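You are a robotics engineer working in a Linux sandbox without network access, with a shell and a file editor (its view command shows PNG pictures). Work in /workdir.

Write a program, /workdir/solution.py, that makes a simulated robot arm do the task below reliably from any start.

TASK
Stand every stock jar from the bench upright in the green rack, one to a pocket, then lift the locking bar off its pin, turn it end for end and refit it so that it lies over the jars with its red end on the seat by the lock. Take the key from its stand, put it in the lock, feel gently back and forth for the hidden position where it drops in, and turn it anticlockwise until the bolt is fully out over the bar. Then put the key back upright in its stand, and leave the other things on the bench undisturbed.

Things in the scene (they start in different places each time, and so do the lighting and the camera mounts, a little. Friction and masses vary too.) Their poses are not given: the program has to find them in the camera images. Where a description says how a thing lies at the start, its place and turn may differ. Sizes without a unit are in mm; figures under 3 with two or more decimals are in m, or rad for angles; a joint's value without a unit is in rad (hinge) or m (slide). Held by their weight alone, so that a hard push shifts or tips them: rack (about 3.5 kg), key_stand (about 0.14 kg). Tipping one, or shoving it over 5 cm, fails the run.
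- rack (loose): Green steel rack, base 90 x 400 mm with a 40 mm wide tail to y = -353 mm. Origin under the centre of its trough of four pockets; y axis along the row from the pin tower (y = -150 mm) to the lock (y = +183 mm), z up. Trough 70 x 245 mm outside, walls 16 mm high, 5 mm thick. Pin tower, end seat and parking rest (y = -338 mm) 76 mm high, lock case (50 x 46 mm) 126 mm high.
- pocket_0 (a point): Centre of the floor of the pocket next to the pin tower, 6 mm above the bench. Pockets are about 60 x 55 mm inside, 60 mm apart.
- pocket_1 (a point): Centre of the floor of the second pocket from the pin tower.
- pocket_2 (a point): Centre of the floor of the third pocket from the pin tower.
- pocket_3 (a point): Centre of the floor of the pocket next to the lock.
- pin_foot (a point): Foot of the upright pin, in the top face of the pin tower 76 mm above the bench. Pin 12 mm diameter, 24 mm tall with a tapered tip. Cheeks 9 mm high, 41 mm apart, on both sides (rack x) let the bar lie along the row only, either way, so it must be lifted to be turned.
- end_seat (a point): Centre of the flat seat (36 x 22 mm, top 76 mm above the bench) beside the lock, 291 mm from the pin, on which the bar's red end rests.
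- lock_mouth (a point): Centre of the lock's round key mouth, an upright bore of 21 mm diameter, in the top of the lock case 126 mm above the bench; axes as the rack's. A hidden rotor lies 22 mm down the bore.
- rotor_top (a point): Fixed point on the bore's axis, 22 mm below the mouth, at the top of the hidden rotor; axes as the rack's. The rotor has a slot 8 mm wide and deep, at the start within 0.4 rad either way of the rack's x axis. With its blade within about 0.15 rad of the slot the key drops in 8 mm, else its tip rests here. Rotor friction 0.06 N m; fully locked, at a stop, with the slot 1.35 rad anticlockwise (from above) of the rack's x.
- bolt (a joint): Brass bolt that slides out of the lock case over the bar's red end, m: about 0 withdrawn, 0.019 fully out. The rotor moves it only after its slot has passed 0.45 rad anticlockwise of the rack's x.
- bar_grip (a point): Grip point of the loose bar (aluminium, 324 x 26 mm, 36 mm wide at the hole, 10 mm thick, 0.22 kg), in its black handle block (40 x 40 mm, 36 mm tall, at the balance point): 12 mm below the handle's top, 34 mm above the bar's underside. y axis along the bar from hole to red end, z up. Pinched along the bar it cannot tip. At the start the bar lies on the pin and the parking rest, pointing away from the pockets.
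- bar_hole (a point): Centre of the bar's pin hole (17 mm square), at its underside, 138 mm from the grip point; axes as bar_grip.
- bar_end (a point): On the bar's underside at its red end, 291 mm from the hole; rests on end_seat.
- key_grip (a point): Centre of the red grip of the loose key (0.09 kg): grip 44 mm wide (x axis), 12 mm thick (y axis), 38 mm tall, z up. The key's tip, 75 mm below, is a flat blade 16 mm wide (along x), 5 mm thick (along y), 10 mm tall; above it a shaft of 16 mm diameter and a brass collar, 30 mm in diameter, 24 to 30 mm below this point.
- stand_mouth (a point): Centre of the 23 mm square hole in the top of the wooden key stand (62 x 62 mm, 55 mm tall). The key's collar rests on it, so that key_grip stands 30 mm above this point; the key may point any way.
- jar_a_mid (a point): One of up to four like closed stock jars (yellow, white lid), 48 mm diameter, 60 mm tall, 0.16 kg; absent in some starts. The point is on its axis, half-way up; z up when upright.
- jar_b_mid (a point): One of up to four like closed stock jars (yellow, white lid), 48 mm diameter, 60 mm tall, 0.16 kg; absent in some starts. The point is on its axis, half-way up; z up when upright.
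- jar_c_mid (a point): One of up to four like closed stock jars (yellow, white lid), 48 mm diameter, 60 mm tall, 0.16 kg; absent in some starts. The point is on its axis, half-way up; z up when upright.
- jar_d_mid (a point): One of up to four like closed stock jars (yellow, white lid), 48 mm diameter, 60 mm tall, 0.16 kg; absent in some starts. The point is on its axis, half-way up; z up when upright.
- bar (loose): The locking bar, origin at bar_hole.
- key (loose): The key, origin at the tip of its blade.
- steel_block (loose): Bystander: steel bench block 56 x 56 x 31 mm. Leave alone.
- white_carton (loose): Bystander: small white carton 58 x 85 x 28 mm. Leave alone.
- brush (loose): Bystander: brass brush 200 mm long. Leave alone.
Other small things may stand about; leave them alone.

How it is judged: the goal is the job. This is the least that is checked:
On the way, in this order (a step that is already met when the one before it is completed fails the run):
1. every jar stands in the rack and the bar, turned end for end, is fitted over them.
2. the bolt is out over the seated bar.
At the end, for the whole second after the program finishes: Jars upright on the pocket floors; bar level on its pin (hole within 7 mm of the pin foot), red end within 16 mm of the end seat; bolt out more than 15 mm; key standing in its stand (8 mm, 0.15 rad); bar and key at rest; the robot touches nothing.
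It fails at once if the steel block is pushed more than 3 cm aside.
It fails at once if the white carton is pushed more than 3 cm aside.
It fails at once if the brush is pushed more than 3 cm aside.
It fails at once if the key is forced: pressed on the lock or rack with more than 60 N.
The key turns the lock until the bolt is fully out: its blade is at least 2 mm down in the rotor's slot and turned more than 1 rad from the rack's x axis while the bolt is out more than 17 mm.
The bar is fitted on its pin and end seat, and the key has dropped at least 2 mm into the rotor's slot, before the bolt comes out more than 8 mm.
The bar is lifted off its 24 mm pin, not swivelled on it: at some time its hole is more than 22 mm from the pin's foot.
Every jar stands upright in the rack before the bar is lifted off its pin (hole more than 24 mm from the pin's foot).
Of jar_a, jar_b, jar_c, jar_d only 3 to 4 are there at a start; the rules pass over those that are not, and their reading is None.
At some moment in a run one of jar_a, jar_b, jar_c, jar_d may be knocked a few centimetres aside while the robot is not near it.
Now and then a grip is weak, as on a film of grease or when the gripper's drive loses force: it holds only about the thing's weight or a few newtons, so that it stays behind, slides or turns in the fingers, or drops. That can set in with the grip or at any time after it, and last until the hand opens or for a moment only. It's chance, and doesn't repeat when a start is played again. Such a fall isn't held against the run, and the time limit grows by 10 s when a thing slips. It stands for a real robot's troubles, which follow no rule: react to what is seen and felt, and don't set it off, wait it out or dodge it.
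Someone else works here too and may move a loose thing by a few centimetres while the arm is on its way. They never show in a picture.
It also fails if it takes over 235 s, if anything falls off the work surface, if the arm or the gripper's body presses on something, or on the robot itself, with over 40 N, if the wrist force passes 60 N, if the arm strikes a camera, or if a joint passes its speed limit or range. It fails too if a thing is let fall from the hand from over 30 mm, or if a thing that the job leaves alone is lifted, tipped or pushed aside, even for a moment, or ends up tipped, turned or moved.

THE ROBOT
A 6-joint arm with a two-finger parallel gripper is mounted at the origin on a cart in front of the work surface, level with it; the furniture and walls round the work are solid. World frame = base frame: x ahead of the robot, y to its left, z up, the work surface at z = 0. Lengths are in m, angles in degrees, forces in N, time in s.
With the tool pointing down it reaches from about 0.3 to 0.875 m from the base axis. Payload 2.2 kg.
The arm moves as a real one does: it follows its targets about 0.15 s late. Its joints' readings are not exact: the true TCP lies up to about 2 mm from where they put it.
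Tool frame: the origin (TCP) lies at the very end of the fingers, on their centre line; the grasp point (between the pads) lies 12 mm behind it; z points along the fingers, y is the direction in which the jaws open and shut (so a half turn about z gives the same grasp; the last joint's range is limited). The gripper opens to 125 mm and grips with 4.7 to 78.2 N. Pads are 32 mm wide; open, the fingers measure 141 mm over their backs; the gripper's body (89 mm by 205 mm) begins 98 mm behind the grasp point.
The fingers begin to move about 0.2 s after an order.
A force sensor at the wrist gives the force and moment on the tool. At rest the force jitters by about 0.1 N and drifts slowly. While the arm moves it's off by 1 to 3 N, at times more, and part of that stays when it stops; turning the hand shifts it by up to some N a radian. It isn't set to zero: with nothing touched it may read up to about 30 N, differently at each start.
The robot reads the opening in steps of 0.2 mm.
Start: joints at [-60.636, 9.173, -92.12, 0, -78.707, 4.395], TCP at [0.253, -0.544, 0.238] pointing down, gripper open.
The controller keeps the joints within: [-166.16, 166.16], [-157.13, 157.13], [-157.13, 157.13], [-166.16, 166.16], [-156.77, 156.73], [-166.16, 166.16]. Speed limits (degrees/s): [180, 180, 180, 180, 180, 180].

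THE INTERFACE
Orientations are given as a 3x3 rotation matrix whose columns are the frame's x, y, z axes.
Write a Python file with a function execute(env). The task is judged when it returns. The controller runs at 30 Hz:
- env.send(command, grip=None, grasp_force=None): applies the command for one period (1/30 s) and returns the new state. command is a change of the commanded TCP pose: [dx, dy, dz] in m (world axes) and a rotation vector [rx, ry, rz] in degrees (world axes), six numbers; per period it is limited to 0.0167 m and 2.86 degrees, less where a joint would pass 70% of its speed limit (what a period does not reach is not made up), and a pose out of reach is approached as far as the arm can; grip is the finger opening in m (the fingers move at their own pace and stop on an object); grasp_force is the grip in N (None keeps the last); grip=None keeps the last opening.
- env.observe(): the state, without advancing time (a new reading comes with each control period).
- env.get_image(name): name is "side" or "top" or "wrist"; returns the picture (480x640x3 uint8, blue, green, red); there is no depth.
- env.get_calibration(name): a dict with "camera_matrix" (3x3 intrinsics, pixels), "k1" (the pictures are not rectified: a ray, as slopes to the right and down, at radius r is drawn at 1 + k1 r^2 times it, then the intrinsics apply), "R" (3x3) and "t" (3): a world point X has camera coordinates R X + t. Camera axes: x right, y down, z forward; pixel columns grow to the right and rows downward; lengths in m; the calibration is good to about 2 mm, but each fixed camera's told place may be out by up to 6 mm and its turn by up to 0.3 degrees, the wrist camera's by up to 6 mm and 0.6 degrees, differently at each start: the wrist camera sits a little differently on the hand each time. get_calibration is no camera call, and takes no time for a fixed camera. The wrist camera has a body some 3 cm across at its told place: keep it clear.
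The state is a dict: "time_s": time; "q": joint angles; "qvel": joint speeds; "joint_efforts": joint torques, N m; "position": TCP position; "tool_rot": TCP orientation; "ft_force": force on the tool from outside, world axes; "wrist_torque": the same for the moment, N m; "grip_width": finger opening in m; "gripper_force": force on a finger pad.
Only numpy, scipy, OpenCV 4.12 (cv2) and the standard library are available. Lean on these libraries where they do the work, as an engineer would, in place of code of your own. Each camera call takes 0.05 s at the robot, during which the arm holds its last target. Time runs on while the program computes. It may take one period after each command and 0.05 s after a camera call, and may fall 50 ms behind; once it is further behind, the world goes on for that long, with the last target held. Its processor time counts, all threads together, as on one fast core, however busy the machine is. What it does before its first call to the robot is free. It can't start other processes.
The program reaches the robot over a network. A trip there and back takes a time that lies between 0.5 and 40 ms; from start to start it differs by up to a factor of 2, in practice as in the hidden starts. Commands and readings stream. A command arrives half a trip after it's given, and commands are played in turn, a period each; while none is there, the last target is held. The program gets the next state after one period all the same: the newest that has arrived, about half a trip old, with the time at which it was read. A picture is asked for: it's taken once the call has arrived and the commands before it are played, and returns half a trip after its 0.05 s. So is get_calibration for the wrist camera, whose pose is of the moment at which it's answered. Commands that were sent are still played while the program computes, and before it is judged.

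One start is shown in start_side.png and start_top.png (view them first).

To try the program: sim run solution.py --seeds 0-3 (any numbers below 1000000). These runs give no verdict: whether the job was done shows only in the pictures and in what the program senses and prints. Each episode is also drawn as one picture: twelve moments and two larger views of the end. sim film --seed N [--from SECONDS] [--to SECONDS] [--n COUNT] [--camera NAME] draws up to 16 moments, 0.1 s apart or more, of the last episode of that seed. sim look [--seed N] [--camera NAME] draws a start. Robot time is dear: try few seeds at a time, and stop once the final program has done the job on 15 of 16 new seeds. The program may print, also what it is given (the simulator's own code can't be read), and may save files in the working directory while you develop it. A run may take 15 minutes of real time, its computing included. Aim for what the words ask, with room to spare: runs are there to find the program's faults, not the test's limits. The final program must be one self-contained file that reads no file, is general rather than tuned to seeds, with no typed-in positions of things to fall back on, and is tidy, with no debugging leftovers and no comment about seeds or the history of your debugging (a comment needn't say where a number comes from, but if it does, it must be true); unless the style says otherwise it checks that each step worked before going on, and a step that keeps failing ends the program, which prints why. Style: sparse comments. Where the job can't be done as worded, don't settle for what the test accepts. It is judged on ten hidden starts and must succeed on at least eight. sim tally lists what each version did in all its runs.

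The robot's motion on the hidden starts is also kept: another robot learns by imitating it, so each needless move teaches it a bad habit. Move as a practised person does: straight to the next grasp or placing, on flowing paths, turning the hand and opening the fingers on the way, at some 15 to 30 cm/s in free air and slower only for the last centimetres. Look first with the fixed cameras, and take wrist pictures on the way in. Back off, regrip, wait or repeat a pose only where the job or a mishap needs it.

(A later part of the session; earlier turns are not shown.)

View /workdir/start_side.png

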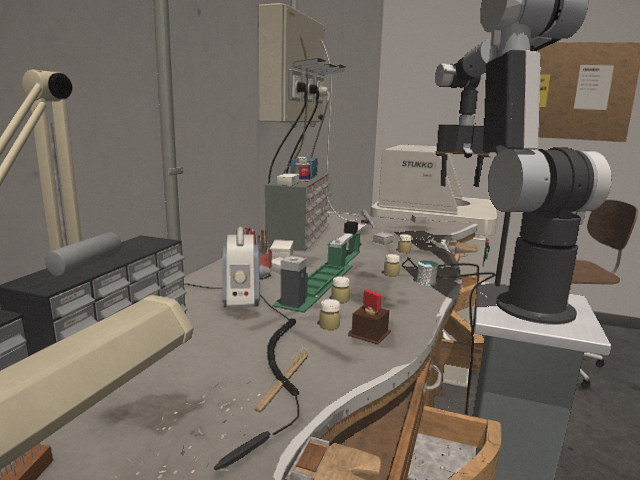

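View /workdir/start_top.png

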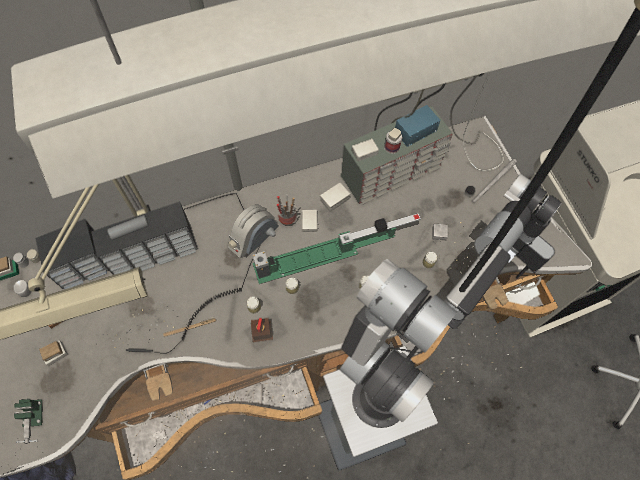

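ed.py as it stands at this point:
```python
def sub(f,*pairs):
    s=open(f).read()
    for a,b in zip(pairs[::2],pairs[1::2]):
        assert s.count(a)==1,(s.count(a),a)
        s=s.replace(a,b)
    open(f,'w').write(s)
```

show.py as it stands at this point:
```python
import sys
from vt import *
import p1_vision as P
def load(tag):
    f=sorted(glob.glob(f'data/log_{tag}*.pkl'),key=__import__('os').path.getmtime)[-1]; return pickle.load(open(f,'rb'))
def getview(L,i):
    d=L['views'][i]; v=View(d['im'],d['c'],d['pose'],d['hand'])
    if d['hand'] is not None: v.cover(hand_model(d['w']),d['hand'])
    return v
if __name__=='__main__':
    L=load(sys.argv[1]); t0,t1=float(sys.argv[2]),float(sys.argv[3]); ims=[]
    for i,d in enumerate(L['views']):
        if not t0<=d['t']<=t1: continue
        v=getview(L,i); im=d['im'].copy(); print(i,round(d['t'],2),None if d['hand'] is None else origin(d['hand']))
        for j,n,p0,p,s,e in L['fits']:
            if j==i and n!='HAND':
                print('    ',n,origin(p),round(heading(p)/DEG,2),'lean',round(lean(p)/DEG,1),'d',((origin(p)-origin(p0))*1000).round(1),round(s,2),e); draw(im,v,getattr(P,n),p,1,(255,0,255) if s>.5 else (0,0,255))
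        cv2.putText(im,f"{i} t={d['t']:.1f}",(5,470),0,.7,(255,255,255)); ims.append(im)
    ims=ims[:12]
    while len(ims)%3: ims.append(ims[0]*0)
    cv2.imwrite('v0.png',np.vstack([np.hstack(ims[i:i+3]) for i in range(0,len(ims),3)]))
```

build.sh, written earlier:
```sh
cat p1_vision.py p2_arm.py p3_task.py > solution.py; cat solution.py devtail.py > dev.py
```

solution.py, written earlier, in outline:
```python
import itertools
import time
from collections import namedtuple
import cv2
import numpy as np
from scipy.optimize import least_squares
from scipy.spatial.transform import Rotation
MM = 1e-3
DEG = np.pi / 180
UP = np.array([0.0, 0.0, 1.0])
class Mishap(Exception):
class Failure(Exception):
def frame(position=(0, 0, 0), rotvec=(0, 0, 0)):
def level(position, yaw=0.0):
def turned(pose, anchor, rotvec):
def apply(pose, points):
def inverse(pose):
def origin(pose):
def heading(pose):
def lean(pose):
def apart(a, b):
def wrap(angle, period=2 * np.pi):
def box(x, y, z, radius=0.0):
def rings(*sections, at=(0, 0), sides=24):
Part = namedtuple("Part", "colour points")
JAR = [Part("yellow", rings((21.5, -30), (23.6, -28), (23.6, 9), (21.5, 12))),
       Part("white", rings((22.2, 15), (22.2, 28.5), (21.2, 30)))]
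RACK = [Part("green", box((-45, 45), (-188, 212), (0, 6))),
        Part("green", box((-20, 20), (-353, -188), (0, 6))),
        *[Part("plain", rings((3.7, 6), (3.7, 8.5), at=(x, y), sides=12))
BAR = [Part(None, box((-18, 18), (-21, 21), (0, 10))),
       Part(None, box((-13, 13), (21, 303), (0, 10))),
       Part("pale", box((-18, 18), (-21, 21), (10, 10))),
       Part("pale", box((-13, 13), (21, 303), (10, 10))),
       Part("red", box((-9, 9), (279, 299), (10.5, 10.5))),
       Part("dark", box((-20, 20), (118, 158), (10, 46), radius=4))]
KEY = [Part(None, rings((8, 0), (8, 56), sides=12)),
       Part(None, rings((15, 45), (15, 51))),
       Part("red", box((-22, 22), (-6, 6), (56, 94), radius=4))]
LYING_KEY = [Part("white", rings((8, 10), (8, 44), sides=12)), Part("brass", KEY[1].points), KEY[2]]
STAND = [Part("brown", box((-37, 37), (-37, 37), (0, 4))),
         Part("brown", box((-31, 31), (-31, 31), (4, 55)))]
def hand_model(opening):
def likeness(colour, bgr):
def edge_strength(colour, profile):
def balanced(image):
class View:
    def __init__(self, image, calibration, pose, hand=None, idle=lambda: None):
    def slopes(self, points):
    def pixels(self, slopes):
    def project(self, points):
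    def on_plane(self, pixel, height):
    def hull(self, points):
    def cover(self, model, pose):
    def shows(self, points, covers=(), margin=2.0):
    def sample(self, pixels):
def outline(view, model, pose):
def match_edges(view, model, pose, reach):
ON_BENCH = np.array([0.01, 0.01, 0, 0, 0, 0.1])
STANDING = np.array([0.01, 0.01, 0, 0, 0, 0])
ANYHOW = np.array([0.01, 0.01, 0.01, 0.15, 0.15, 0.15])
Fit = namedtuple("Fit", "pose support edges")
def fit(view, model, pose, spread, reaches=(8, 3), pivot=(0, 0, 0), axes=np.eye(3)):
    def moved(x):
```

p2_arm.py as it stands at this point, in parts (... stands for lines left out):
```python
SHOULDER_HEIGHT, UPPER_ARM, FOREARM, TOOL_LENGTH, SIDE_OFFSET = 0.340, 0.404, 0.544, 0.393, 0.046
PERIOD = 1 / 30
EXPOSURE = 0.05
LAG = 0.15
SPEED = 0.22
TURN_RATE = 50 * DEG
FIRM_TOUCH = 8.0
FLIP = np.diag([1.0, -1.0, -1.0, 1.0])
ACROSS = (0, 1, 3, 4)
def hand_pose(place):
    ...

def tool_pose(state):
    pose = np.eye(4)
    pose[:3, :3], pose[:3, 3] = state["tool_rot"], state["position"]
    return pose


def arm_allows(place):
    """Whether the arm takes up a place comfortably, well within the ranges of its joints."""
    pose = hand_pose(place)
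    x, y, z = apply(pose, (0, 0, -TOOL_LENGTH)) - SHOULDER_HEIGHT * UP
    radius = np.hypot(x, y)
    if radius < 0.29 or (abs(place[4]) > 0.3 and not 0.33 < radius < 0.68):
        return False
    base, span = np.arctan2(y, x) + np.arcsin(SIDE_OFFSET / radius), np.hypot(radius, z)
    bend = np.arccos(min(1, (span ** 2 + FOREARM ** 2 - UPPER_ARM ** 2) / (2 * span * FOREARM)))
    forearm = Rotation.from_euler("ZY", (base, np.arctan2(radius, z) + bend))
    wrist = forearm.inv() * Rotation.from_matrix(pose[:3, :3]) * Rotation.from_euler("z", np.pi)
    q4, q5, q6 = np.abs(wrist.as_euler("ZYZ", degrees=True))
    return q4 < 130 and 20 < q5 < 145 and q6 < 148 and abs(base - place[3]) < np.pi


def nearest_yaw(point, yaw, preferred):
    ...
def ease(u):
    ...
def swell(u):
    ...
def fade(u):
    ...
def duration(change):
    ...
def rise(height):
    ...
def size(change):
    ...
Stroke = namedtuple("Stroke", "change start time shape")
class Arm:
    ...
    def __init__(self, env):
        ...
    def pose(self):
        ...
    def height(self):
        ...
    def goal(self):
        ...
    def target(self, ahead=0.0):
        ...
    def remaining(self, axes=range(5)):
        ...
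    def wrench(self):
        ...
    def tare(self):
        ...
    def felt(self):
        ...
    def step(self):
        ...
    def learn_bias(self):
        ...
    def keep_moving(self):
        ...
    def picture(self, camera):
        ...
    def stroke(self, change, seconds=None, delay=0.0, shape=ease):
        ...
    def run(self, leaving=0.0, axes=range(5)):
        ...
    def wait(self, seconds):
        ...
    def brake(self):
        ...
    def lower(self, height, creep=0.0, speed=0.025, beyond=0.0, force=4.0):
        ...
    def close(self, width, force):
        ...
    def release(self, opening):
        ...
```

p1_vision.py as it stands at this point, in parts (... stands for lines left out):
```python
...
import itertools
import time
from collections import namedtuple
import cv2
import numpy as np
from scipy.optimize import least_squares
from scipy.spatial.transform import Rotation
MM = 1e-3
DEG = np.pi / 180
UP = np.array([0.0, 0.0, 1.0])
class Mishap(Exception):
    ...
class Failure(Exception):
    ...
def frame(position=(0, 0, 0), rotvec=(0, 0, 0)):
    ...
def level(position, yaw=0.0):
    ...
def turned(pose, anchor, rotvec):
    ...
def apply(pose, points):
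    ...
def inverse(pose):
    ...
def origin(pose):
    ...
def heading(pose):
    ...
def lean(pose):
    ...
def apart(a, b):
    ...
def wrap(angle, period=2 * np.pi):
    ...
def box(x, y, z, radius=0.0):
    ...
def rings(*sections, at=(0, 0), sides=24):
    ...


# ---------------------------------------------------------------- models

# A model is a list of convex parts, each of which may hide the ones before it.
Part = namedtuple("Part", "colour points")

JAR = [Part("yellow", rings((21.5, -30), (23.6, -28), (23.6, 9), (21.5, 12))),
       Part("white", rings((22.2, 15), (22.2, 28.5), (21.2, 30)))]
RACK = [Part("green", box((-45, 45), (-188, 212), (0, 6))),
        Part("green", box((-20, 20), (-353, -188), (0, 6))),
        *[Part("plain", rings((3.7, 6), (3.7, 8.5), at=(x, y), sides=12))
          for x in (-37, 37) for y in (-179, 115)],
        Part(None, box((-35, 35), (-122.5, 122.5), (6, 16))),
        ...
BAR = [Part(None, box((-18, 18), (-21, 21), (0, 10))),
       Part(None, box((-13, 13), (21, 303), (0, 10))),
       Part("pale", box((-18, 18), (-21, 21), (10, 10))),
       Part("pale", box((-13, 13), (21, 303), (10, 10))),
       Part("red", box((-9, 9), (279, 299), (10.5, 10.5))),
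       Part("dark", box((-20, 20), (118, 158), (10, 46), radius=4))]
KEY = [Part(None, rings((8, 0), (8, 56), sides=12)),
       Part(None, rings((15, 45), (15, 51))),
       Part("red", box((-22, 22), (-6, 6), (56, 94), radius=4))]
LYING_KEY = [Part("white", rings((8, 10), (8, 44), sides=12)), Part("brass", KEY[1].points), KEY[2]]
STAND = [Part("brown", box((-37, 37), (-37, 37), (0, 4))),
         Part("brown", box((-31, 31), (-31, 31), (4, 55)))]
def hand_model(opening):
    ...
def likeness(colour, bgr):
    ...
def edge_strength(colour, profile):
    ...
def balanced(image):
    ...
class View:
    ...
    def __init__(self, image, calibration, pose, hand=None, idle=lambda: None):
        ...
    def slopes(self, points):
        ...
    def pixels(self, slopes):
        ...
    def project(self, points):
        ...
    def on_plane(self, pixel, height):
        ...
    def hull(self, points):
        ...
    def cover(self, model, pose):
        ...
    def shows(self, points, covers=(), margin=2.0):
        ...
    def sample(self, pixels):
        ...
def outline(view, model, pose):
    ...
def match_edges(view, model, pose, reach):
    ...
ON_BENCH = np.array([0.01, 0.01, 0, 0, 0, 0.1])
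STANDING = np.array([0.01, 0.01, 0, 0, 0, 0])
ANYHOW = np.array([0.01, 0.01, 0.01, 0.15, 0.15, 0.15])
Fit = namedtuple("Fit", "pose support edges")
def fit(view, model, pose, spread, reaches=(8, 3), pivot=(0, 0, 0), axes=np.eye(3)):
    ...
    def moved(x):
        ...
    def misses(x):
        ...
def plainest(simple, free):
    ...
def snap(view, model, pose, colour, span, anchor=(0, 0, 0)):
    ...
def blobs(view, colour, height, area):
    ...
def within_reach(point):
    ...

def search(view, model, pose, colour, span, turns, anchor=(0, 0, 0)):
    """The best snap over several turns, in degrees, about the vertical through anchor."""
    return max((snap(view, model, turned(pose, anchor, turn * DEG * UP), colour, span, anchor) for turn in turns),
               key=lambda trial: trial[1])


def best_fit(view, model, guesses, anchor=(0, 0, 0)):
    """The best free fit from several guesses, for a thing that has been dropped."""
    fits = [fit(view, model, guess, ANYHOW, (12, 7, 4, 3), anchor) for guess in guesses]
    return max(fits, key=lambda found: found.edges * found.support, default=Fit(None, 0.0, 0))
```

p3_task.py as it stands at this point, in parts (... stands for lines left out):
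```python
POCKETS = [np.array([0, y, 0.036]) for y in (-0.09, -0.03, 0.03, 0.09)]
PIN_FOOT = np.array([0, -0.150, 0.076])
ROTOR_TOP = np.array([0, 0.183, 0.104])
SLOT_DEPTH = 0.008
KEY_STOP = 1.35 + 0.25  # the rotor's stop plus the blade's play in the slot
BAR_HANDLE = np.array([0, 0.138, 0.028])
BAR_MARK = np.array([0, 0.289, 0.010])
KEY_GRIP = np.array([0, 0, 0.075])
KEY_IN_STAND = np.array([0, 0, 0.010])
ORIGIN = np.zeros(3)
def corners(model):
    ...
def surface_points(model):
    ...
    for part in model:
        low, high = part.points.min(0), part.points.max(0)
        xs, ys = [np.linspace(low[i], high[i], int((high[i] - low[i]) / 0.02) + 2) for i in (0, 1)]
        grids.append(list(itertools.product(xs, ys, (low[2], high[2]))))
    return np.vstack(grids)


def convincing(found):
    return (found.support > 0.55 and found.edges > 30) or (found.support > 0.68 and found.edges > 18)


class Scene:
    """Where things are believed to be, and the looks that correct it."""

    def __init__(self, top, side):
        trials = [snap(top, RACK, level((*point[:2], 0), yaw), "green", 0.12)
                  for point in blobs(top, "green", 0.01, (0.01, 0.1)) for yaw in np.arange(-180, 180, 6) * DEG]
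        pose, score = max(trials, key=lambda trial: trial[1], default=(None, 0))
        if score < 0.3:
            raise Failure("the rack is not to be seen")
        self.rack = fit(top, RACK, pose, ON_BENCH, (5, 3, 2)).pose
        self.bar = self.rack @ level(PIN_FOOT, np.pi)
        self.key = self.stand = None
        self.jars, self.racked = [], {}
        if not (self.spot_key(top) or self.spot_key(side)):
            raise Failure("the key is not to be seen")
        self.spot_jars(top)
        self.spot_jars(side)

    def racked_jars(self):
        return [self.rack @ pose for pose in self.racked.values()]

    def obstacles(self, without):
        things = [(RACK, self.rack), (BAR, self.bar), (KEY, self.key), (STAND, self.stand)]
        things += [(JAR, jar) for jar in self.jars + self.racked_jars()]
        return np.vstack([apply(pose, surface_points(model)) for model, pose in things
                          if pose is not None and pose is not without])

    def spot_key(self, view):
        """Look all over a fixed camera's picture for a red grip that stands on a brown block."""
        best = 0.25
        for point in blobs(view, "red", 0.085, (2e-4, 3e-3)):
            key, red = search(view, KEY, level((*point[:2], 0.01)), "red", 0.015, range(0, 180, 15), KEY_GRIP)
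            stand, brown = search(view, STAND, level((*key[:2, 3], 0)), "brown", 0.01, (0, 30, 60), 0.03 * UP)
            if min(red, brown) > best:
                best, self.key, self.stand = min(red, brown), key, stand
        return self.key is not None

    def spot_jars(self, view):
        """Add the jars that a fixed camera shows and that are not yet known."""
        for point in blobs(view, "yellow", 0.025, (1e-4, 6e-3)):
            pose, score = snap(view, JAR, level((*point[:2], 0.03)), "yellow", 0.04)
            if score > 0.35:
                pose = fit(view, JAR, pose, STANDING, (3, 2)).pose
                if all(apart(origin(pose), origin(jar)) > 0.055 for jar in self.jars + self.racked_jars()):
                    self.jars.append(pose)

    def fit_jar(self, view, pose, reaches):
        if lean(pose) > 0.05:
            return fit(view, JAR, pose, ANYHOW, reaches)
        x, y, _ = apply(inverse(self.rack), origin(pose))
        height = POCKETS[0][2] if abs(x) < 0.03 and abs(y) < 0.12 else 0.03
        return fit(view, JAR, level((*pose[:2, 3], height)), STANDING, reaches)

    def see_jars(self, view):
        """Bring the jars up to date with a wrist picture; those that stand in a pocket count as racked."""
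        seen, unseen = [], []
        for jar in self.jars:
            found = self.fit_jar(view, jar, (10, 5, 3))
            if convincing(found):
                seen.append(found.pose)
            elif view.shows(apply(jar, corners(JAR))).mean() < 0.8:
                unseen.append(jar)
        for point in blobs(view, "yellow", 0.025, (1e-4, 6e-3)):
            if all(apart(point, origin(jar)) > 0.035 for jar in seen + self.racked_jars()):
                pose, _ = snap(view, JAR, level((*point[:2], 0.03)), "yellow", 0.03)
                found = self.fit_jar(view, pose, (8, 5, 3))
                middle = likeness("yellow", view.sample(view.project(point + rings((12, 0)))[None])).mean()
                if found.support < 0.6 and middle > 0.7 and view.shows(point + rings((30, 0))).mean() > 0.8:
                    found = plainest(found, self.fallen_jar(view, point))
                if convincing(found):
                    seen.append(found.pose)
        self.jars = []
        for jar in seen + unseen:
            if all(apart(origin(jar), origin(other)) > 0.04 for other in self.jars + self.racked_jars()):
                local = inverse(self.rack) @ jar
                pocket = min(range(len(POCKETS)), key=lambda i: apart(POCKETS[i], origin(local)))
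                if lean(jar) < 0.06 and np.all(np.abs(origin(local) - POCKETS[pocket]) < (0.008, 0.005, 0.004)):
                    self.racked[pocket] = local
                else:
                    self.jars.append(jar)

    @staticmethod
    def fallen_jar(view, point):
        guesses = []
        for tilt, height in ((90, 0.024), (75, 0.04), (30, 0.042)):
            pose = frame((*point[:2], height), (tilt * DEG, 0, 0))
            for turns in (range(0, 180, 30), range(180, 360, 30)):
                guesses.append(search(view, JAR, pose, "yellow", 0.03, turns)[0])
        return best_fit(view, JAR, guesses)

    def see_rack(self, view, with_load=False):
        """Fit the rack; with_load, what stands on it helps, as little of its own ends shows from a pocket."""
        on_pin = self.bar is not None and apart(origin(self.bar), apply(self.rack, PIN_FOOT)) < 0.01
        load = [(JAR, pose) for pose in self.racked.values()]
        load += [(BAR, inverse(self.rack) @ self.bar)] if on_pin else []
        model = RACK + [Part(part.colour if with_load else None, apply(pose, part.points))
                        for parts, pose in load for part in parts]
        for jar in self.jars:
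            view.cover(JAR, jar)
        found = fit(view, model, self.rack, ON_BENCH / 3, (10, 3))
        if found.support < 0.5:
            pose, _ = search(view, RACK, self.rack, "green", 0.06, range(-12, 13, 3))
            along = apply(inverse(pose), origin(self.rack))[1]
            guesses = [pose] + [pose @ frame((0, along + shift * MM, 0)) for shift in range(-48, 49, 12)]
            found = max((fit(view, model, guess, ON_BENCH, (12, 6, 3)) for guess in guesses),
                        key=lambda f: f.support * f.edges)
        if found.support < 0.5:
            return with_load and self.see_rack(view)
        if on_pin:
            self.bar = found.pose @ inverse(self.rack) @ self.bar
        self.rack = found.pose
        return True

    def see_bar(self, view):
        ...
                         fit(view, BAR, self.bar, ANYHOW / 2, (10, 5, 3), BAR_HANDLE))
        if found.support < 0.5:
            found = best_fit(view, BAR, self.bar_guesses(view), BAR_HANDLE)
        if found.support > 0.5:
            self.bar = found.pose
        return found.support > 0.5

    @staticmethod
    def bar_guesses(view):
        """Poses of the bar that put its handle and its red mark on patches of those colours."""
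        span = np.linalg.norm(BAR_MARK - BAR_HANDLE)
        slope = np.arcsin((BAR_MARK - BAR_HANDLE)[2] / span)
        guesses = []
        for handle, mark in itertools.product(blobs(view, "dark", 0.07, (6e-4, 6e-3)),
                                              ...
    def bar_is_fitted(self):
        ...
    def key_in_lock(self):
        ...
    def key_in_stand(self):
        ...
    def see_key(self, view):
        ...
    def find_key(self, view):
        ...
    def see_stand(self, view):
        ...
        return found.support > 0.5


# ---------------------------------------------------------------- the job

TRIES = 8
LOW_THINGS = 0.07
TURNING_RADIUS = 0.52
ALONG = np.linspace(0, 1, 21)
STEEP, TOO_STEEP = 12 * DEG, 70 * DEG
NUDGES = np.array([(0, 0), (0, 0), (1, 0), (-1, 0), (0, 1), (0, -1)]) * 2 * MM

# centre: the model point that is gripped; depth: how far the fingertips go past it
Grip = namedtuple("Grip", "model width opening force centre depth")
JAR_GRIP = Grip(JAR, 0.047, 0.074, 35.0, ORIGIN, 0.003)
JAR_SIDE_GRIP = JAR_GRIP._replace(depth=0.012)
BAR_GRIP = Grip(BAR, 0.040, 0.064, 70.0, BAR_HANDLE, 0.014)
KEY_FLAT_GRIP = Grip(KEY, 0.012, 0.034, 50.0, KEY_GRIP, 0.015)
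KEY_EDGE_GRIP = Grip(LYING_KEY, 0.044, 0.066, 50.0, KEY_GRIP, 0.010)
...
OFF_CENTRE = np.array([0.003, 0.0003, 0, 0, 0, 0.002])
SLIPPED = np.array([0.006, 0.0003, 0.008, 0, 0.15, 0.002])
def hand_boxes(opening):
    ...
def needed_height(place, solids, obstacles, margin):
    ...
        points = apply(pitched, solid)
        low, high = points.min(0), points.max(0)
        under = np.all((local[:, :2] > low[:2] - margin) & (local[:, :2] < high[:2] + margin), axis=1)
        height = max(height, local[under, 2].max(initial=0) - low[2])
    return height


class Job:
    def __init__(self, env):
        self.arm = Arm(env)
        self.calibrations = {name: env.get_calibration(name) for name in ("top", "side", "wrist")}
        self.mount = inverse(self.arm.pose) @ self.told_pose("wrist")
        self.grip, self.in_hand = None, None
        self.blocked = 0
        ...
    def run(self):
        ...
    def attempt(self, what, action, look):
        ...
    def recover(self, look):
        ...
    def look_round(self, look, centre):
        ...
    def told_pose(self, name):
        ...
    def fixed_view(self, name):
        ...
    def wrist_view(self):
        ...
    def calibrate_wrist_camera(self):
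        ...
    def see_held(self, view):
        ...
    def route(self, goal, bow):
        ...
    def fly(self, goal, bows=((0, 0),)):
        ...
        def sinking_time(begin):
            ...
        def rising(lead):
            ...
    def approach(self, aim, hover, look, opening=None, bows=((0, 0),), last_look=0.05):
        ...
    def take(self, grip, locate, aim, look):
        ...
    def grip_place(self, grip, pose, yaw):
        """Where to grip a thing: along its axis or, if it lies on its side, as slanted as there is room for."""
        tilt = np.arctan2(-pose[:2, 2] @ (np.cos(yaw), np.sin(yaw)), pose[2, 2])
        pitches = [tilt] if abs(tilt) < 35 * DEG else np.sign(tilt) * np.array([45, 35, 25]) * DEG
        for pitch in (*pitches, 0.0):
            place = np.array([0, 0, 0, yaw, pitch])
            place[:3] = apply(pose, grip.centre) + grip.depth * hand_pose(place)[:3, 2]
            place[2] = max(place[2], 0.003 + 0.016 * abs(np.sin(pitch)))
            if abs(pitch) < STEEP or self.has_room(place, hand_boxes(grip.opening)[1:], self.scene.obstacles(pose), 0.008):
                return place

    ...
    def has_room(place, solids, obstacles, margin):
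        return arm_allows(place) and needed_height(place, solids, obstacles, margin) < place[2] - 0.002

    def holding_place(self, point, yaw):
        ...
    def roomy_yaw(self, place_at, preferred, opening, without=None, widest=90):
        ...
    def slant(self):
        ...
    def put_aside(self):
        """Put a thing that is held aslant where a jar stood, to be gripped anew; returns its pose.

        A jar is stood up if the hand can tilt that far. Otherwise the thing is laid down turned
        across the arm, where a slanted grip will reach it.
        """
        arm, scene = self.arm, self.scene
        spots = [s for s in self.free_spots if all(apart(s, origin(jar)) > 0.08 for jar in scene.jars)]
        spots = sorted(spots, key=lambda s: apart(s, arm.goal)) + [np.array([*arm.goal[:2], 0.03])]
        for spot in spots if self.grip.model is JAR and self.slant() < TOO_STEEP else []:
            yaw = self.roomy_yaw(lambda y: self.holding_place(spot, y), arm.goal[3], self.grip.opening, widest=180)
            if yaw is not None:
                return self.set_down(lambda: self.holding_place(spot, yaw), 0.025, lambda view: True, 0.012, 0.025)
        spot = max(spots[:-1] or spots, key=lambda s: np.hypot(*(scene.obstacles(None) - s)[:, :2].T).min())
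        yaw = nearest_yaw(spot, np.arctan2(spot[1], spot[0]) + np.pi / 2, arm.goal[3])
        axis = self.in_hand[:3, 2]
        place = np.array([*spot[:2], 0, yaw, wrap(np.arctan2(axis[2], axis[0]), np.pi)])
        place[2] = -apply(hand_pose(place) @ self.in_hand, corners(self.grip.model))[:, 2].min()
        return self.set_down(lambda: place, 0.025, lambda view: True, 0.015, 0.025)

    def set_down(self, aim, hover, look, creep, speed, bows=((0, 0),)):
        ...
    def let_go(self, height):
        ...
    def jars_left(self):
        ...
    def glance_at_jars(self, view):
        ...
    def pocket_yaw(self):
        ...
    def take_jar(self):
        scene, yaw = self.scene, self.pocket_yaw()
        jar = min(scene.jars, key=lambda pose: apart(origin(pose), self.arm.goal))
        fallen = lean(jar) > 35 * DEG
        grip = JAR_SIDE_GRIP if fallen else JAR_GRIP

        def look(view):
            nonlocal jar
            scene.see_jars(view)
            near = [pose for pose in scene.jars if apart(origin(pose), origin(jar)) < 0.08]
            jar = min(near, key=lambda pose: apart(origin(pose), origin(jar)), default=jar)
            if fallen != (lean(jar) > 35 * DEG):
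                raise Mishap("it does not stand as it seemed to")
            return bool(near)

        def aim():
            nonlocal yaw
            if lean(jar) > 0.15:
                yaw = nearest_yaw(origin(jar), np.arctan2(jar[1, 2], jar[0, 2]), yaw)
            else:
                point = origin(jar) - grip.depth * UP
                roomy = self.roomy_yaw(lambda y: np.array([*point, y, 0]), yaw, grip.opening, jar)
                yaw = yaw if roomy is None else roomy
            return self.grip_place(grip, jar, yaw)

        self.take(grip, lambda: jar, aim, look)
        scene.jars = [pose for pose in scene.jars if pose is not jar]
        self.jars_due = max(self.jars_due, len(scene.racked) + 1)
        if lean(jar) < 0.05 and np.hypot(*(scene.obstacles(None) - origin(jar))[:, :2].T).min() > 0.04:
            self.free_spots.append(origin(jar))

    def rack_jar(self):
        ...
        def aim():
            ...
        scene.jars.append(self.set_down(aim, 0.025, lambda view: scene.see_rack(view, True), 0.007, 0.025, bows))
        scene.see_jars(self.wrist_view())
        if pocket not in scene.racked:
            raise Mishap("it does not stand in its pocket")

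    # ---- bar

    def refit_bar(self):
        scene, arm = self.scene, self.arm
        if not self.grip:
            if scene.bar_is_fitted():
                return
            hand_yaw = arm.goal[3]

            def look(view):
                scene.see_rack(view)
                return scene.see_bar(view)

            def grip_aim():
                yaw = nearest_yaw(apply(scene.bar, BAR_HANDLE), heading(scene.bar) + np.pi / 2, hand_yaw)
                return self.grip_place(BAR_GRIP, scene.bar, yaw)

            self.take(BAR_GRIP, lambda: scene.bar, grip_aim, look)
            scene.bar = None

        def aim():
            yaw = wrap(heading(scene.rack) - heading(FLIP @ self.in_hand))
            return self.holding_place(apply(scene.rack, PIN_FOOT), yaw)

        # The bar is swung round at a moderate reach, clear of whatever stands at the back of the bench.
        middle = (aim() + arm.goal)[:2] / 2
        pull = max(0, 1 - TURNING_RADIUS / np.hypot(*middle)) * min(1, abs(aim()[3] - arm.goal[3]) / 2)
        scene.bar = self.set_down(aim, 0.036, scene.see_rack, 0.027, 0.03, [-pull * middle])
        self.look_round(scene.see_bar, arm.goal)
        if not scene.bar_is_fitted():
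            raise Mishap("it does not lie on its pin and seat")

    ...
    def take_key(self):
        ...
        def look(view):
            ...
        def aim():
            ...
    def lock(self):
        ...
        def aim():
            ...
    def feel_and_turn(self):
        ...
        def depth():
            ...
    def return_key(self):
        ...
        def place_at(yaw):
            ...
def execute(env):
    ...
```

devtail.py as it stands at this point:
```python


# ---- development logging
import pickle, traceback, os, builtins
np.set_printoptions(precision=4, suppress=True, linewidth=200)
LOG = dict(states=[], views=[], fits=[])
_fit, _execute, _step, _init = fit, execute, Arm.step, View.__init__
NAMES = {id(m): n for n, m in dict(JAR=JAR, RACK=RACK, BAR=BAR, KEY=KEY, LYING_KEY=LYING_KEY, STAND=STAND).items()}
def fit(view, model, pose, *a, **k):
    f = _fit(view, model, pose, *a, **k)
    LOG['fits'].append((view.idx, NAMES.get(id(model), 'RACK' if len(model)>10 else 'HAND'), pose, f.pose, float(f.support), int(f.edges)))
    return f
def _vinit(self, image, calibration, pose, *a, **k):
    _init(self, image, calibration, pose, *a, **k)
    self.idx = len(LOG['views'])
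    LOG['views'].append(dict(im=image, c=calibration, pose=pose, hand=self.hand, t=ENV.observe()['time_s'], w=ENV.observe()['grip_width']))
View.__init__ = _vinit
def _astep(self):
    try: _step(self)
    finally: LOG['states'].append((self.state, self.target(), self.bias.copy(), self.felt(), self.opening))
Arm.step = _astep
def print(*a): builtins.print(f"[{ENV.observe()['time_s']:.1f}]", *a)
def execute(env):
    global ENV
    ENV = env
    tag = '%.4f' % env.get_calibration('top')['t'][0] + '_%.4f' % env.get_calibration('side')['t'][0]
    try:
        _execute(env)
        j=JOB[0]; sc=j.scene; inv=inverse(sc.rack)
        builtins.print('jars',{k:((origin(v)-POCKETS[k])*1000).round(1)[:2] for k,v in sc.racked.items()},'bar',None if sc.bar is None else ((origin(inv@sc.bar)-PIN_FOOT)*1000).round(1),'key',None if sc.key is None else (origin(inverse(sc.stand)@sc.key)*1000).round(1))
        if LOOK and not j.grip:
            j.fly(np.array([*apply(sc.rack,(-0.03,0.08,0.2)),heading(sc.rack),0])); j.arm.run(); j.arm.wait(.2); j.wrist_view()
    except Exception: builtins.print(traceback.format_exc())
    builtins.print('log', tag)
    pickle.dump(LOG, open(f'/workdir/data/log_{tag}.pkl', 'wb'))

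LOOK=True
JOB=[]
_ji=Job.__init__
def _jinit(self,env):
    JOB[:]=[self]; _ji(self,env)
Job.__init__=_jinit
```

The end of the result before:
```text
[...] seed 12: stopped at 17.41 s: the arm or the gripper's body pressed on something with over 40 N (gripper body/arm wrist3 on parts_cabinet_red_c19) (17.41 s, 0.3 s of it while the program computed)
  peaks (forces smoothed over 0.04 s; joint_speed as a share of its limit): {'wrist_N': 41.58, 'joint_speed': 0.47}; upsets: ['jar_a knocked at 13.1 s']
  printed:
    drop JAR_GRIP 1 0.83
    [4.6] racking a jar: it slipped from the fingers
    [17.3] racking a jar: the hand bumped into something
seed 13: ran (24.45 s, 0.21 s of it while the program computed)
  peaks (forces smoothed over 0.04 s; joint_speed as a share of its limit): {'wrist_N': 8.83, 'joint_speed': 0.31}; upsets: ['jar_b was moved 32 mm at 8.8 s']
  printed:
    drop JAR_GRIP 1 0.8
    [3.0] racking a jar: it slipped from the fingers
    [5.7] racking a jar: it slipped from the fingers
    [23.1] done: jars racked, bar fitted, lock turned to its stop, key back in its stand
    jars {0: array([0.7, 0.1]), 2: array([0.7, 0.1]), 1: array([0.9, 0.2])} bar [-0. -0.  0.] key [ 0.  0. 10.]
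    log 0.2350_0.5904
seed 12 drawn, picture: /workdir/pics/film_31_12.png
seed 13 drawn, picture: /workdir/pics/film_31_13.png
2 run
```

```bash
cd /workdir; sim film --seed 12 --from 4 --to 17.4 --n 16 --camera top
```

View /workdir/pics/film_31_12.png

```text
picture: /workdir/pics/part_1_12.png
```

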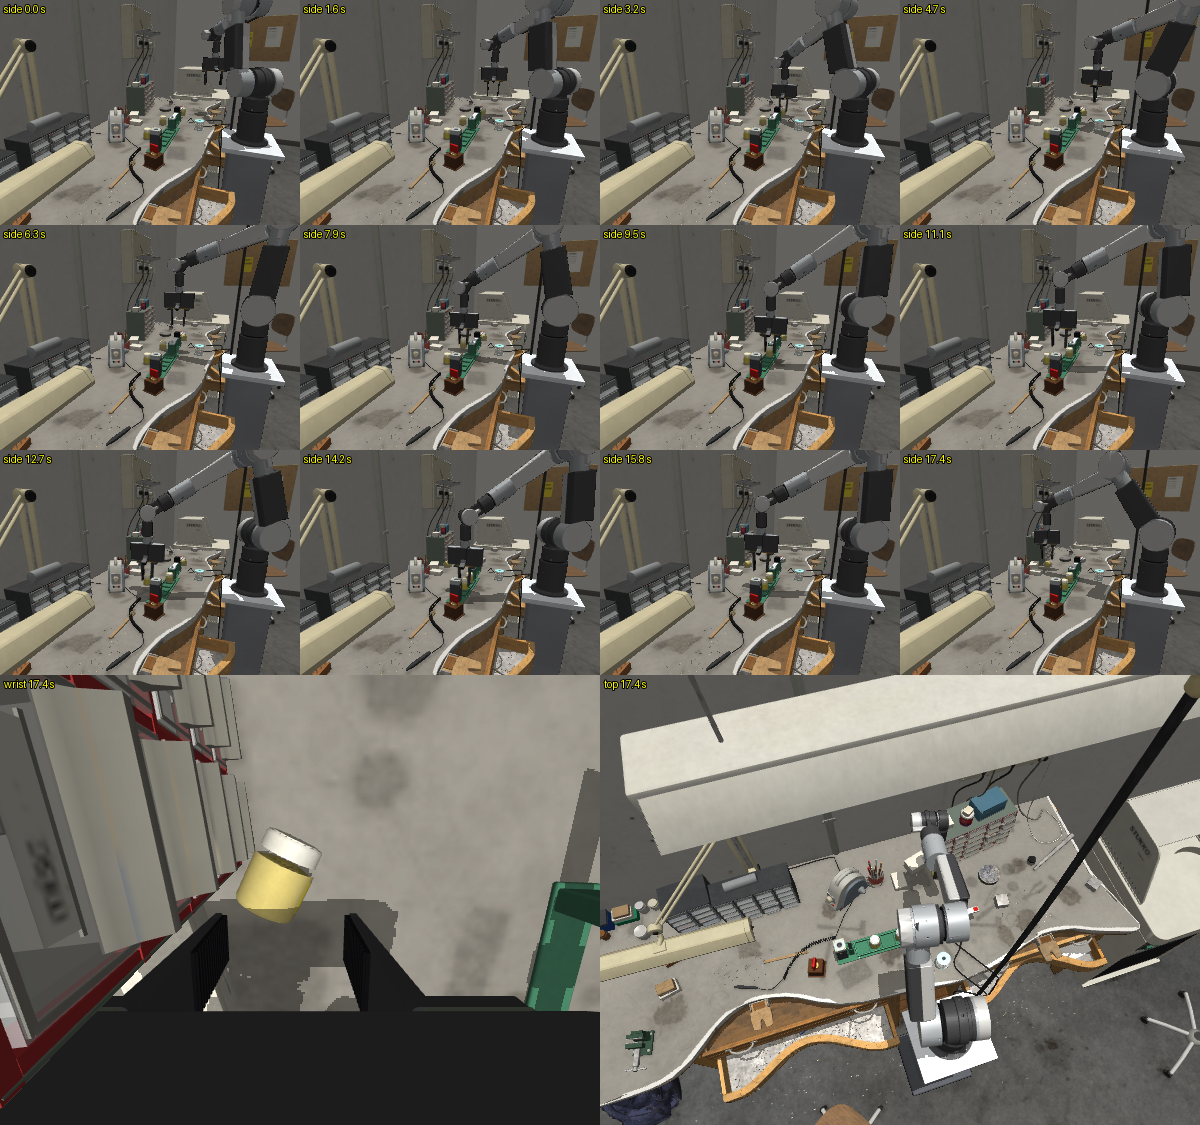

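```bash
cd /workdir; python3 - <<'E'
from ed import sub
sub('p2_arm.py','def arm_allows(place):','def arm_allows(place, last_joint=148):','q6 < 148','q6 < last_joint')
sub('p1_vision.py','(23.6, 9), (21.5, 12))','(23.6, 9), (20, 15))')
s=open('p3_task.py').read()
def rep(a,b,new):
    global s
    i=s.index(a); j=s.index(b,i); s=s[:i]+new+s[j:]
rep('    @staticmethod\n    def fallen_jar','    def see_rack','''    def fallen_jar(self, view, point):
        """A jar that lies on its side or, if something is near enough, leans on that."""
        def guesses(tilt, height, sector):
            pose = frame((*point[:2], height), (tilt * DEG, 0, 0))
            return [search(view, JAR, pose, "yellow", 0.03, range(first, first + sector, 30))[0]
                    for first in range(0, 360, sector)]

        lying = best_fit(view, JAR, guesses(90, 0.024, 60), spread=ON_BENCH * (1, 1, 1, 1, 1, 3))
        if lying.support > 0.7 or distance_to(self.obstacles(None), point) > 0.05:
            return lying
        return plainest(lying, best_fit(view, JAR, guesses(90, 0.04, 120) + guesses(60, 0.042, 120) + guesses(25, 0.042, 120)))

''')
rep('        if lean(pose) > 0.05:\n            return fit(view, JAR','        x, y, _','''        if lean(pose) > 0.05:
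            on_side = abs(pose[2, 2]) < 0.01
            return fit(view, JAR, pose, ON_BENCH if on_side else ANYHOW, reaches)
''')
rep('            def grip_aim():','            scene.bar = None','''            def grip_aim():
                handle = apply(scene.bar, BAR_HANDLE)
                across = self.grip_place(BAR_GRIP, scene.bar,
                                         nearest_yaw(handle, heading(scene.bar) + np.pi / 2, hand_yaw))
                # A pinch across the bar makes the half turn easy on the last joint, but needs more room behind.
                along = [self.grip_place(BAR_GRIP, scene.bar, heading(scene.bar) + turn * np.pi) for turn in (-2, 0, 2)]
                along = [place for place in along if arm_allows(place, 162)]
                return along[0] if along and (lengthwise or not clear_of_furniture(across)) else across

            lengthwise = False
            lengthwise = abs(np.cos(grip_aim()[3] - heading(scene.bar))) > 0.5
            self.take(BAR_GRIP, lambda: scene.bar, grip_aim, look)
''')
open('p3_task.py','w').write(s)
sub('p3_task.py','''                across = self.grip_place(BAR_GRIP, scene.bar,
                                         nearest_yaw(handle, heading(scene.bar) + np.pi / 2, hand_yaw))
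                # A pinch across the bar makes the half turn easy on the last joint, but needs more room behind.
                along = [self.grip_place(BAR_GRIP, scene.bar, heading(scene.bar) + turn * np.pi) for turn in (-2, 0, 2)]
                along = [place for place in along if arm_allows(place, 162)]
                return along[0] if along and (lengthwise or not clear_of_furniture(across)) else across

            lengthwise = False
            lengthwise = abs(np.cos(grip_aim()[3] - heading(scene.bar))) > 0.5
''','''                return self.grip_place(BAR_GRIP, scene.bar, yaw + wrap(heading(scene.bar) - yaw, np.pi / 2))

''','''                handle = apply(scene.bar, BAR_HANDLE)
''','','''            hand_yaw = arm.goal[3]
''','''            yaw = self.bar_yaw()
''','''            yaw = wrap(heading(scene.rack) - heading(FLIP @ self.in_hand))
            return self.holding_place(apply(scene.rack, PIN_FOOT), yaw)''','''            return self.holding_place(apply(scene.rack, PIN_FOOT), wrap(heading(scene.rack) - heading(FLIP @ self.in_hand)))''',
'''    def refit_bar(self):''','''    def bar_yaw(self):
        """A pinch across the bar makes the half turn easy on the last joint; one along it needs less room behind."""
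        handle, along = apply(self.scene.bar, BAR_HANDLE), heading(self.scene.bar)
        across = nearest_yaw(handle, along + np.pi / 2, self.arm.goal[3])
        if clear_of_furniture([*handle, across, 0]):
            return across
        return next((yaw for yaw in along + 2 * np.pi * np.arange(-1, 2) if arm_allows([*handle, yaw, 0], 161)), across)

    def refit_bar(self):''',
'''class Job:''','''def clear_of_furniture(place):
    return apply(hand_pose(place), np.vstack(hand_boxes(0.0)))[:, 0].max() < WORK_DEPTH


class Job:''','TURNING_RADIUS =','WORK_DEPTH = 0.73\nTURNING_RADIUS =',
'''        return arm_allows(place) and needed_height(place, solids, obstacles, margin) < place[2] - 0.002''','''        return (arm_allows(place) and clear_of_furniture(place)
                and needed_height(place, solids, obstacles, margin) < place[2] - 0.002)''',
'''            if abs(pitch) < STEEP or self.has_room(place, hand_boxes(grip.opening)[1:], self.scene.obstacles(pose), 0.008):
                return place
''','''            if abs(tilt) < STEEP or self.has_room(place, hand_boxes(grip.opening)[1:], self.scene.obstacles(pose), 0.005):
                return place
        raise Failure("a fallen thing lies where the hand has no room to grip it")
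''',
'''def convincing''','''def distance_to(points, point):
    return np.linalg.norm((points - point)[:, :2], axis=1).min()


def convincing''',
'np.hypot(*(scene.obstacles(None) - s)[:, :2].T).min()','distance_to(scene.obstacles(None), s)',
'np.hypot(*(scene.obstacles(None) - origin(jar))[:, :2].T).min()','distance_to(scene.obstacles(None), origin(jar))')
sub('p1_vision.py','def best_fit(view, model, guesses, anchor=(0, 0, 0)):','def best_fit(view, model, guesses, anchor=(0, 0, 0), spread=ANYHOW):','guess, ANYHOW, (12','guess, spread, (12','The best free fit','The best fit')
E
sh build.sh; cat > t6.py <<'E'
from solution import *
from show import load
for tag,ids in (('0.2092',(9,)),):
  L=load(tag)
  for i in ids:
    d=L['views'][i]; v=View(d['im'],d['c'],d['pose'],d['hand']); v.cover(hand_model(d['w']),d['hand'])
    sc=Scene.__new__(Scene); sc.rack=[f[3] for f in L['fits'] if f[1]=='RACK'][0]; sc.jars=[]; sc.racked={}; sc.bar=sc.key=sc.stand=None
    t=time.process_time(); sc.see_jars(v); print(tag,i,[(origin(j).round(4),j[:3,2].round(2),sc.fit_jar(v,j,(5,3))[1:]) for j in sc.jars],time.process_time()-t)
E
python3 t6.py; python3 - <<'E'
from ed import sub
sub('/workdir/devtail.py',"    builtins.print('log', tag)\n","    builtins.print('log', tag)\n")
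E
echo '{"kind":"JAR_GRIP","nth":[1,2],"delay":[0.65,1.0],"steps":"j","salt":1}' > drop.json; sim run drop.py --seeds 15-18
```

```text
0.2092 9 [(array([ 0.4996, -0.3881,  0.024 ]), array([-0.2 , -0.98,  0.  ]), (np.float64(0.631578947368421), np.int64(63)))] 0.17876633900000005
seed 15: stopped at 235.01 s: out of time (235.01 s, 0.53 s of it while the program computed)
  peaks (forces smoothed over 0.04 s; joint_speed as a share of its limit): {'wrist_N': 6.59, 'joint_speed': 0.43}; upsets: ['jar_d knocked at 29.4 s']
  printed:
    drop JAR_GRIP 2 0.67
    [11.0] racking a jar: it slipped from the fingers
    [19.6] racking a jar: the target is not to be seen where it was
    [21.1] racking a jar: the target is not to be seen where it was
    [22.6] racking a jar: the target is not to be seen where it was
    [24.0] racking a jar: the target is not to be seen where it was
    [25.5] racking a jar: the target is not to be seen where it was
    [26.9] racking a jar: the target is not to be seen where it was
    [28.4] racking a jar: the target is not to be seen where it was
    [29.8] racking a jar: the target is not to be seen where it was
    [31.2] racking a jar: the target is not to be seen where it was
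    [32.7] racking a jar: the target is not to be seen where it was
    [34.1] racking a jar: the target is not to be seen where it was
    [35.6] racking a jar: the target is not to be seen where it was
    [37.0] racking a jar: the target is not to be seen where it was
    [38.5] racking a jar: the target is not to be seen where it was
    [39.9] racking a jar: the target is not to be seen where it was
    [41.4] racking a jar: the target is not to be seen where it was
    [42.8] racking a jar: the target is not to be seen where it was
    [44.3] racking a jar: the target is not to be seen where it was
    [45.7] racking a jar: the target is not to be seen where it was
    [47.1] racking a jar: the target is not to be seen where it was
    [48.6] racking a jar: the target is not to be seen where it was
    [50.0] racking a jar: the target is not to be seen where it was
    [51.5] racking a jar: the target is not to be seen where it was
    [52.9] racking a jar: the target is not to be seen where it was
    [54.4] racking a jar: the target is not to be seen where it was
    [55.8] racking a jar: the target is not to be seen where it was
    [57.3] racking a jar: the target is not to be seen where it was
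    [58.7] racking a jar: the target is not to be seen where it was
    [60.1] racking a jar: the target is not to be seen where it was
    [61.6] racking a jar: the target is not to be seen where it was
    [63.0] racking a jar: the target is not to be seen where it was
    [64.5] racking a jar: the target is not to be seen where it was
    [65.9] racking a jar: the target is not to be seen where it was
    [67.4] racking a jar: the target is not to be seen where it was
    [68.8] racking a jar: the target is not to be seen where it was
    [70.3] racking a jar: the target is not to be seen where it was
    [71.7] racking a jar: the target is not to be seen where it was
    [73.2] racking a jar: the target is not to be seen where it was
    [74.6] racking a jar: the target is not to be seen where it was
    [76.0] racking a jar: the target is not to be seen where it was
    [77.5] racking a jar: the target is not to be seen where it was
    [78.9] racking a jar: the target is not to be seen where it was
    [80.4] racking a jar: the target is not to be seen where it was
    [81.8] racking a jar: the target is not to be seen where it was
    [83.3] racking a jar: the target is not to be seen where it was
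    [84.7] racking a jar: the target is not to be seen where it was
    [86.2] racking a jar: the target is not to be seen where it was
    [87.6] racking a jar: the target is not to be seen where it was
    [89.0] racking a jar: the target is not to be seen where it was
    [90.5] racking a jar: the target is not to be seen where it was
    [91.9] racking a jar: the target is not to be seen where it was
    [93.4] racking a jar: the target is not to be seen where it was
    [94.8] racking a jar: the target is not to be seen where it was
    [96.3] racking a jar: the target is not to be seen where it was
    [97.7] racking a jar: the target is not to be seen where it was
    [99.2] racking a jar: the target is not to be seen where it was
    [100.6] racking a jar: the target is not to be seen where it was
    [102.1] racking a jar: the target is not to be seen where it was
    [103.5] racking a jar: the target is not to be seen where it was
    [104.9] racking a jar: the target is not to be seen where it was
    [106.4] racking a jar: the target is not to be seen where it was
    [107.8] racking a jar: the target is not to be seen where it was
    [109.3] racking a jar: the target is not to be seen where it was
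    [110.7] racking a jar: the target is not to be seen where it was
    [112.2] racking a jar: the target is not to be seen where it was
    [113.6] racking a jar: the target is not to be seen where it was
    [115.1] racking a jar: the target is not to be seen where it was
    [116.5] racking a jar: the target is not to be seen where it was
    [118.0] racking a jar: the target is not to be seen where it was
    [119.4] racking a jar: the target is not to be seen where it was
    [120.8] racking a jar: the target is not to be seen where it was
    [122.3] racking a jar: the target is not to be seen where it was
    [123.7] racking a jar: the target is not to be seen where it was
    [125.2] racking a jar: the target is not to be seen where it was
    [126.6] racking a jar: the target is not to be seen where it was
    [128.1] racking a jar: the target is not to be seen where it was
    [129.5] racking a jar: the target is not to be seen where it was
    [131.0] racking a jar: the target is not to be seen where it was
    [132.4] racking a jar: the target is not to be seen where it was
    [133.8] racking a jar: the target is not to be seen where it was
    [135.3] racking a jar: the target is not to be seen where it was
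    [136.9] racking a jar: the target is not to be seen where it was
    [138.3] racking a jar: the target is not to be seen where it was
    [139.8] racking a jar: the target is not to be seen where it was
    [141.2] racking a jar: the target is not to be seen where it was
    [142.6] racking a jar: the target is not to be seen where it was
    [144.1] racking a jar: the target is not to be seen where it was
    [145.5] racking a jar: the target is not to be seen where it was
    [147.0] racking a jar: the target is not to be seen where it was
    [148.4] racking a jar: the target is not to be seen where it was
    [149.9] racking a jar: the target is not to be seen where it was
    [151.3] racking a jar: the target is not to be seen where it was
    [152.8] racking a jar: the target is not to be seen where it was
    [154.2] racking a jar: the target is not to be seen where it was
    [155.7] racking a jar: the target is not to be seen where it was
    [157.1] racking a jar: the target is not to be seen where it was
    [158.5] racking a jar: the target is not to be seen where it was
    [160.0] racking a jar: the target is not to be seen where it was
    [161.4] racking a jar: the target is not to be seen where it was
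    [162.9] racking a jar: the target is not to be seen where it was
    [164.3] racking a jar: the target is not to be seen where it was
    [165.8] racking a jar: the target is not to be seen where it was
    [167.2] racking a jar: the target is not to be seen where it was
    [168.7] racking a jar: the target is not to be seen where it was
    [170.1] racking a jar: the target is not to be seen where it was
    [171.5] racking a jar: the target is not to be seen where it was
    [173.0] racking a jar: the target is not to be seen where it was
    [174.4] racking a jar: the target is not to be seen where it was
    [175.9] racking a jar: the target is not to be seen where it was
    [177.3] racking a jar: the target is not to be seen where it was
    [178.8] racking a jar: the target is not to be seen where it was
    [180.2] racking a jar: the target is not to be seen where it was
    [181.7] racking a jar: the target is not to be seen where it was
    [183.1] racking a jar: the target is not to be seen where it was
    [184.6] racking a jar: the target is not to be seen where it was
    [186.0] racking a jar: the target is not to be seen where it was
    [187.4] racking a jar: the target is not to be seen where it was
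    [188.9] racking a jar: the target is not to be seen where it was
    [190.3] racking a jar: the target is not to be seen where it was
    [191.8] racking a jar: the target is not to be seen where it was
    [193.2] racking a jar: the target is not to be seen where it was
    [194.7] racking a jar: the target is not to be seen where it was
    [196.1] racking a jar: the target is not to be seen where it was
    [197.6] racking a jar: the target is not to be seen where it was
    [199.0] racking a jar: the target is not to be seen where it was
    [200.4] racking a jar: the target is not to be seen where it was
    [201.9] racking a jar: the target is not to be seen where it was
    [203.3] racking a jar: the target is not to be seen where it was
    [204.8] racking a jar: the target is not to be seen where it was
    [206.2] racking a jar: the target is not to be seen where it was
    [207.7] racking a jar: the target is not to be seen where it was
    [209.1] racking a jar: the target is not to be seen where it was
    [210.6] racking a jar: the target is not to be seen where it was
    [212.0] racking a jar: the target is not to be seen where it was
    [213.4] racking a jar: the target is not to be seen where it was
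    [214.9] racking a jar: the target is not to be seen where it was
    [216.3] racking a jar: the target is not to be seen where it was
    [217.8] racking a jar: the target is not to be seen where it was
    [219.2] racking a jar: the target is not to be seen where it was
    [220.7] racking a jar: the target is not to be seen where it was
    [222.1] racking a jar: the target is not to be seen where it was
    [223.6] racking a jar: the target is not to be seen where it was
    [225.0] racking a jar: the target is not to be seen where it was
    [226.4] racking a jar: the target is not to be seen where it was
    [227.9] racking a jar: the target is not to be seen where it was
    [229.3] racking a jar: the target is not to be seen where it was
    [230.8] racking a jar: the target is not to be seen where it was
    [232.2] racking a jar: the target is not to be seen where it was
    [233.7] racking a jar: the target is not to be seen where it was
seed 16: stopped at 245.01 s: out of time (245.01 s, 0.6 s of it while the program computed)
  peaks (forces smoothed over 0.04 s; joint_speed as a share of its limit): {'wrist_N': 26.12, 'joint_speed': 0.37}; upsets: ['jar_b was moved 20 mm at 7.4 s']
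  printed:
    drop JAR_GRIP 2 0.67
    [9.5] racking a jar: it slipped from the fingers
    [10.2] racking a jar: the hand bumped into something
seed 17: ran (41.53 s, 0.72 s of it while the program computed)
  peaks (forces smoothed over 0.04 s; joint_speed as a share of its limit): {'wrist_N': 7.45, 'joint_speed': 0.47}; upsets: ['jar_b knocked at 34.7 s']
  printed:
    drop JAR_GRIP 2 0.73
    [9.7] racking a jar: it slipped from the fingers
    [17.7] racking a jar: it does not stand as it seemed to
    [40.2] done: jars racked, bar fitted, lock turned to its stop, key back in its stand
    jars {0: array([ 0.3, -0.6]), 3: array([0.9, 0.3]), 1: array([ 1.8, -1.1])} bar [-0.  0.  0.] key [ 0.  0. 10.]
    log 0.2455_0.5608
seed 18: ran (67.75 s, 1.58 s of it while the program computed)
  peaks (forces smoothed over 0.04 s; joint_speed as a share of its limit): {'wrist_N': 17.87, 'joint_speed': 0.7}; upsets: ['jar_a was moved 35 mm at 2.3 s', 'jar_b knocked at 17.2 s']
  printed:
    drop JAR_GRIP 2 0.91
    [10.3] racking a jar: it slipped from the fingers
    [29.1] racking a jar: it met something on the way down
    [30.6] racking a jar: it met something on the way down
    [32.2] racking a jar: it met something on the way down
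    [33.7] racking a jar: it met something on the way down
    [35.1] racking a jar: it met something on the way down
    [45.7] racking a jar: it does not stand as it seemed to
    [66.4] done: jars racked, bar fitted, lock turned to its stop, key back in its stand
    jars {0: array([ 0.5, -0.2]), 2: array([1.2, 0.2]), 3: array([1.1, 2.1]), 1: array([2.3, 0.8])} bar [0. 0. 0.] key [-2.8  2.8 10. ]
    log 0.2314_0.5785
seed 15 drawn, picture: /workdir/pics/film_35_15.png
seed 16 drawn, picture: /workdir/pics/film_35_16.png
seed 17 drawn, picture: /workdir/pics/film_35_17.png
seed 18 drawn, picture: /workdir/pics/film_35_18.png
4 run
```

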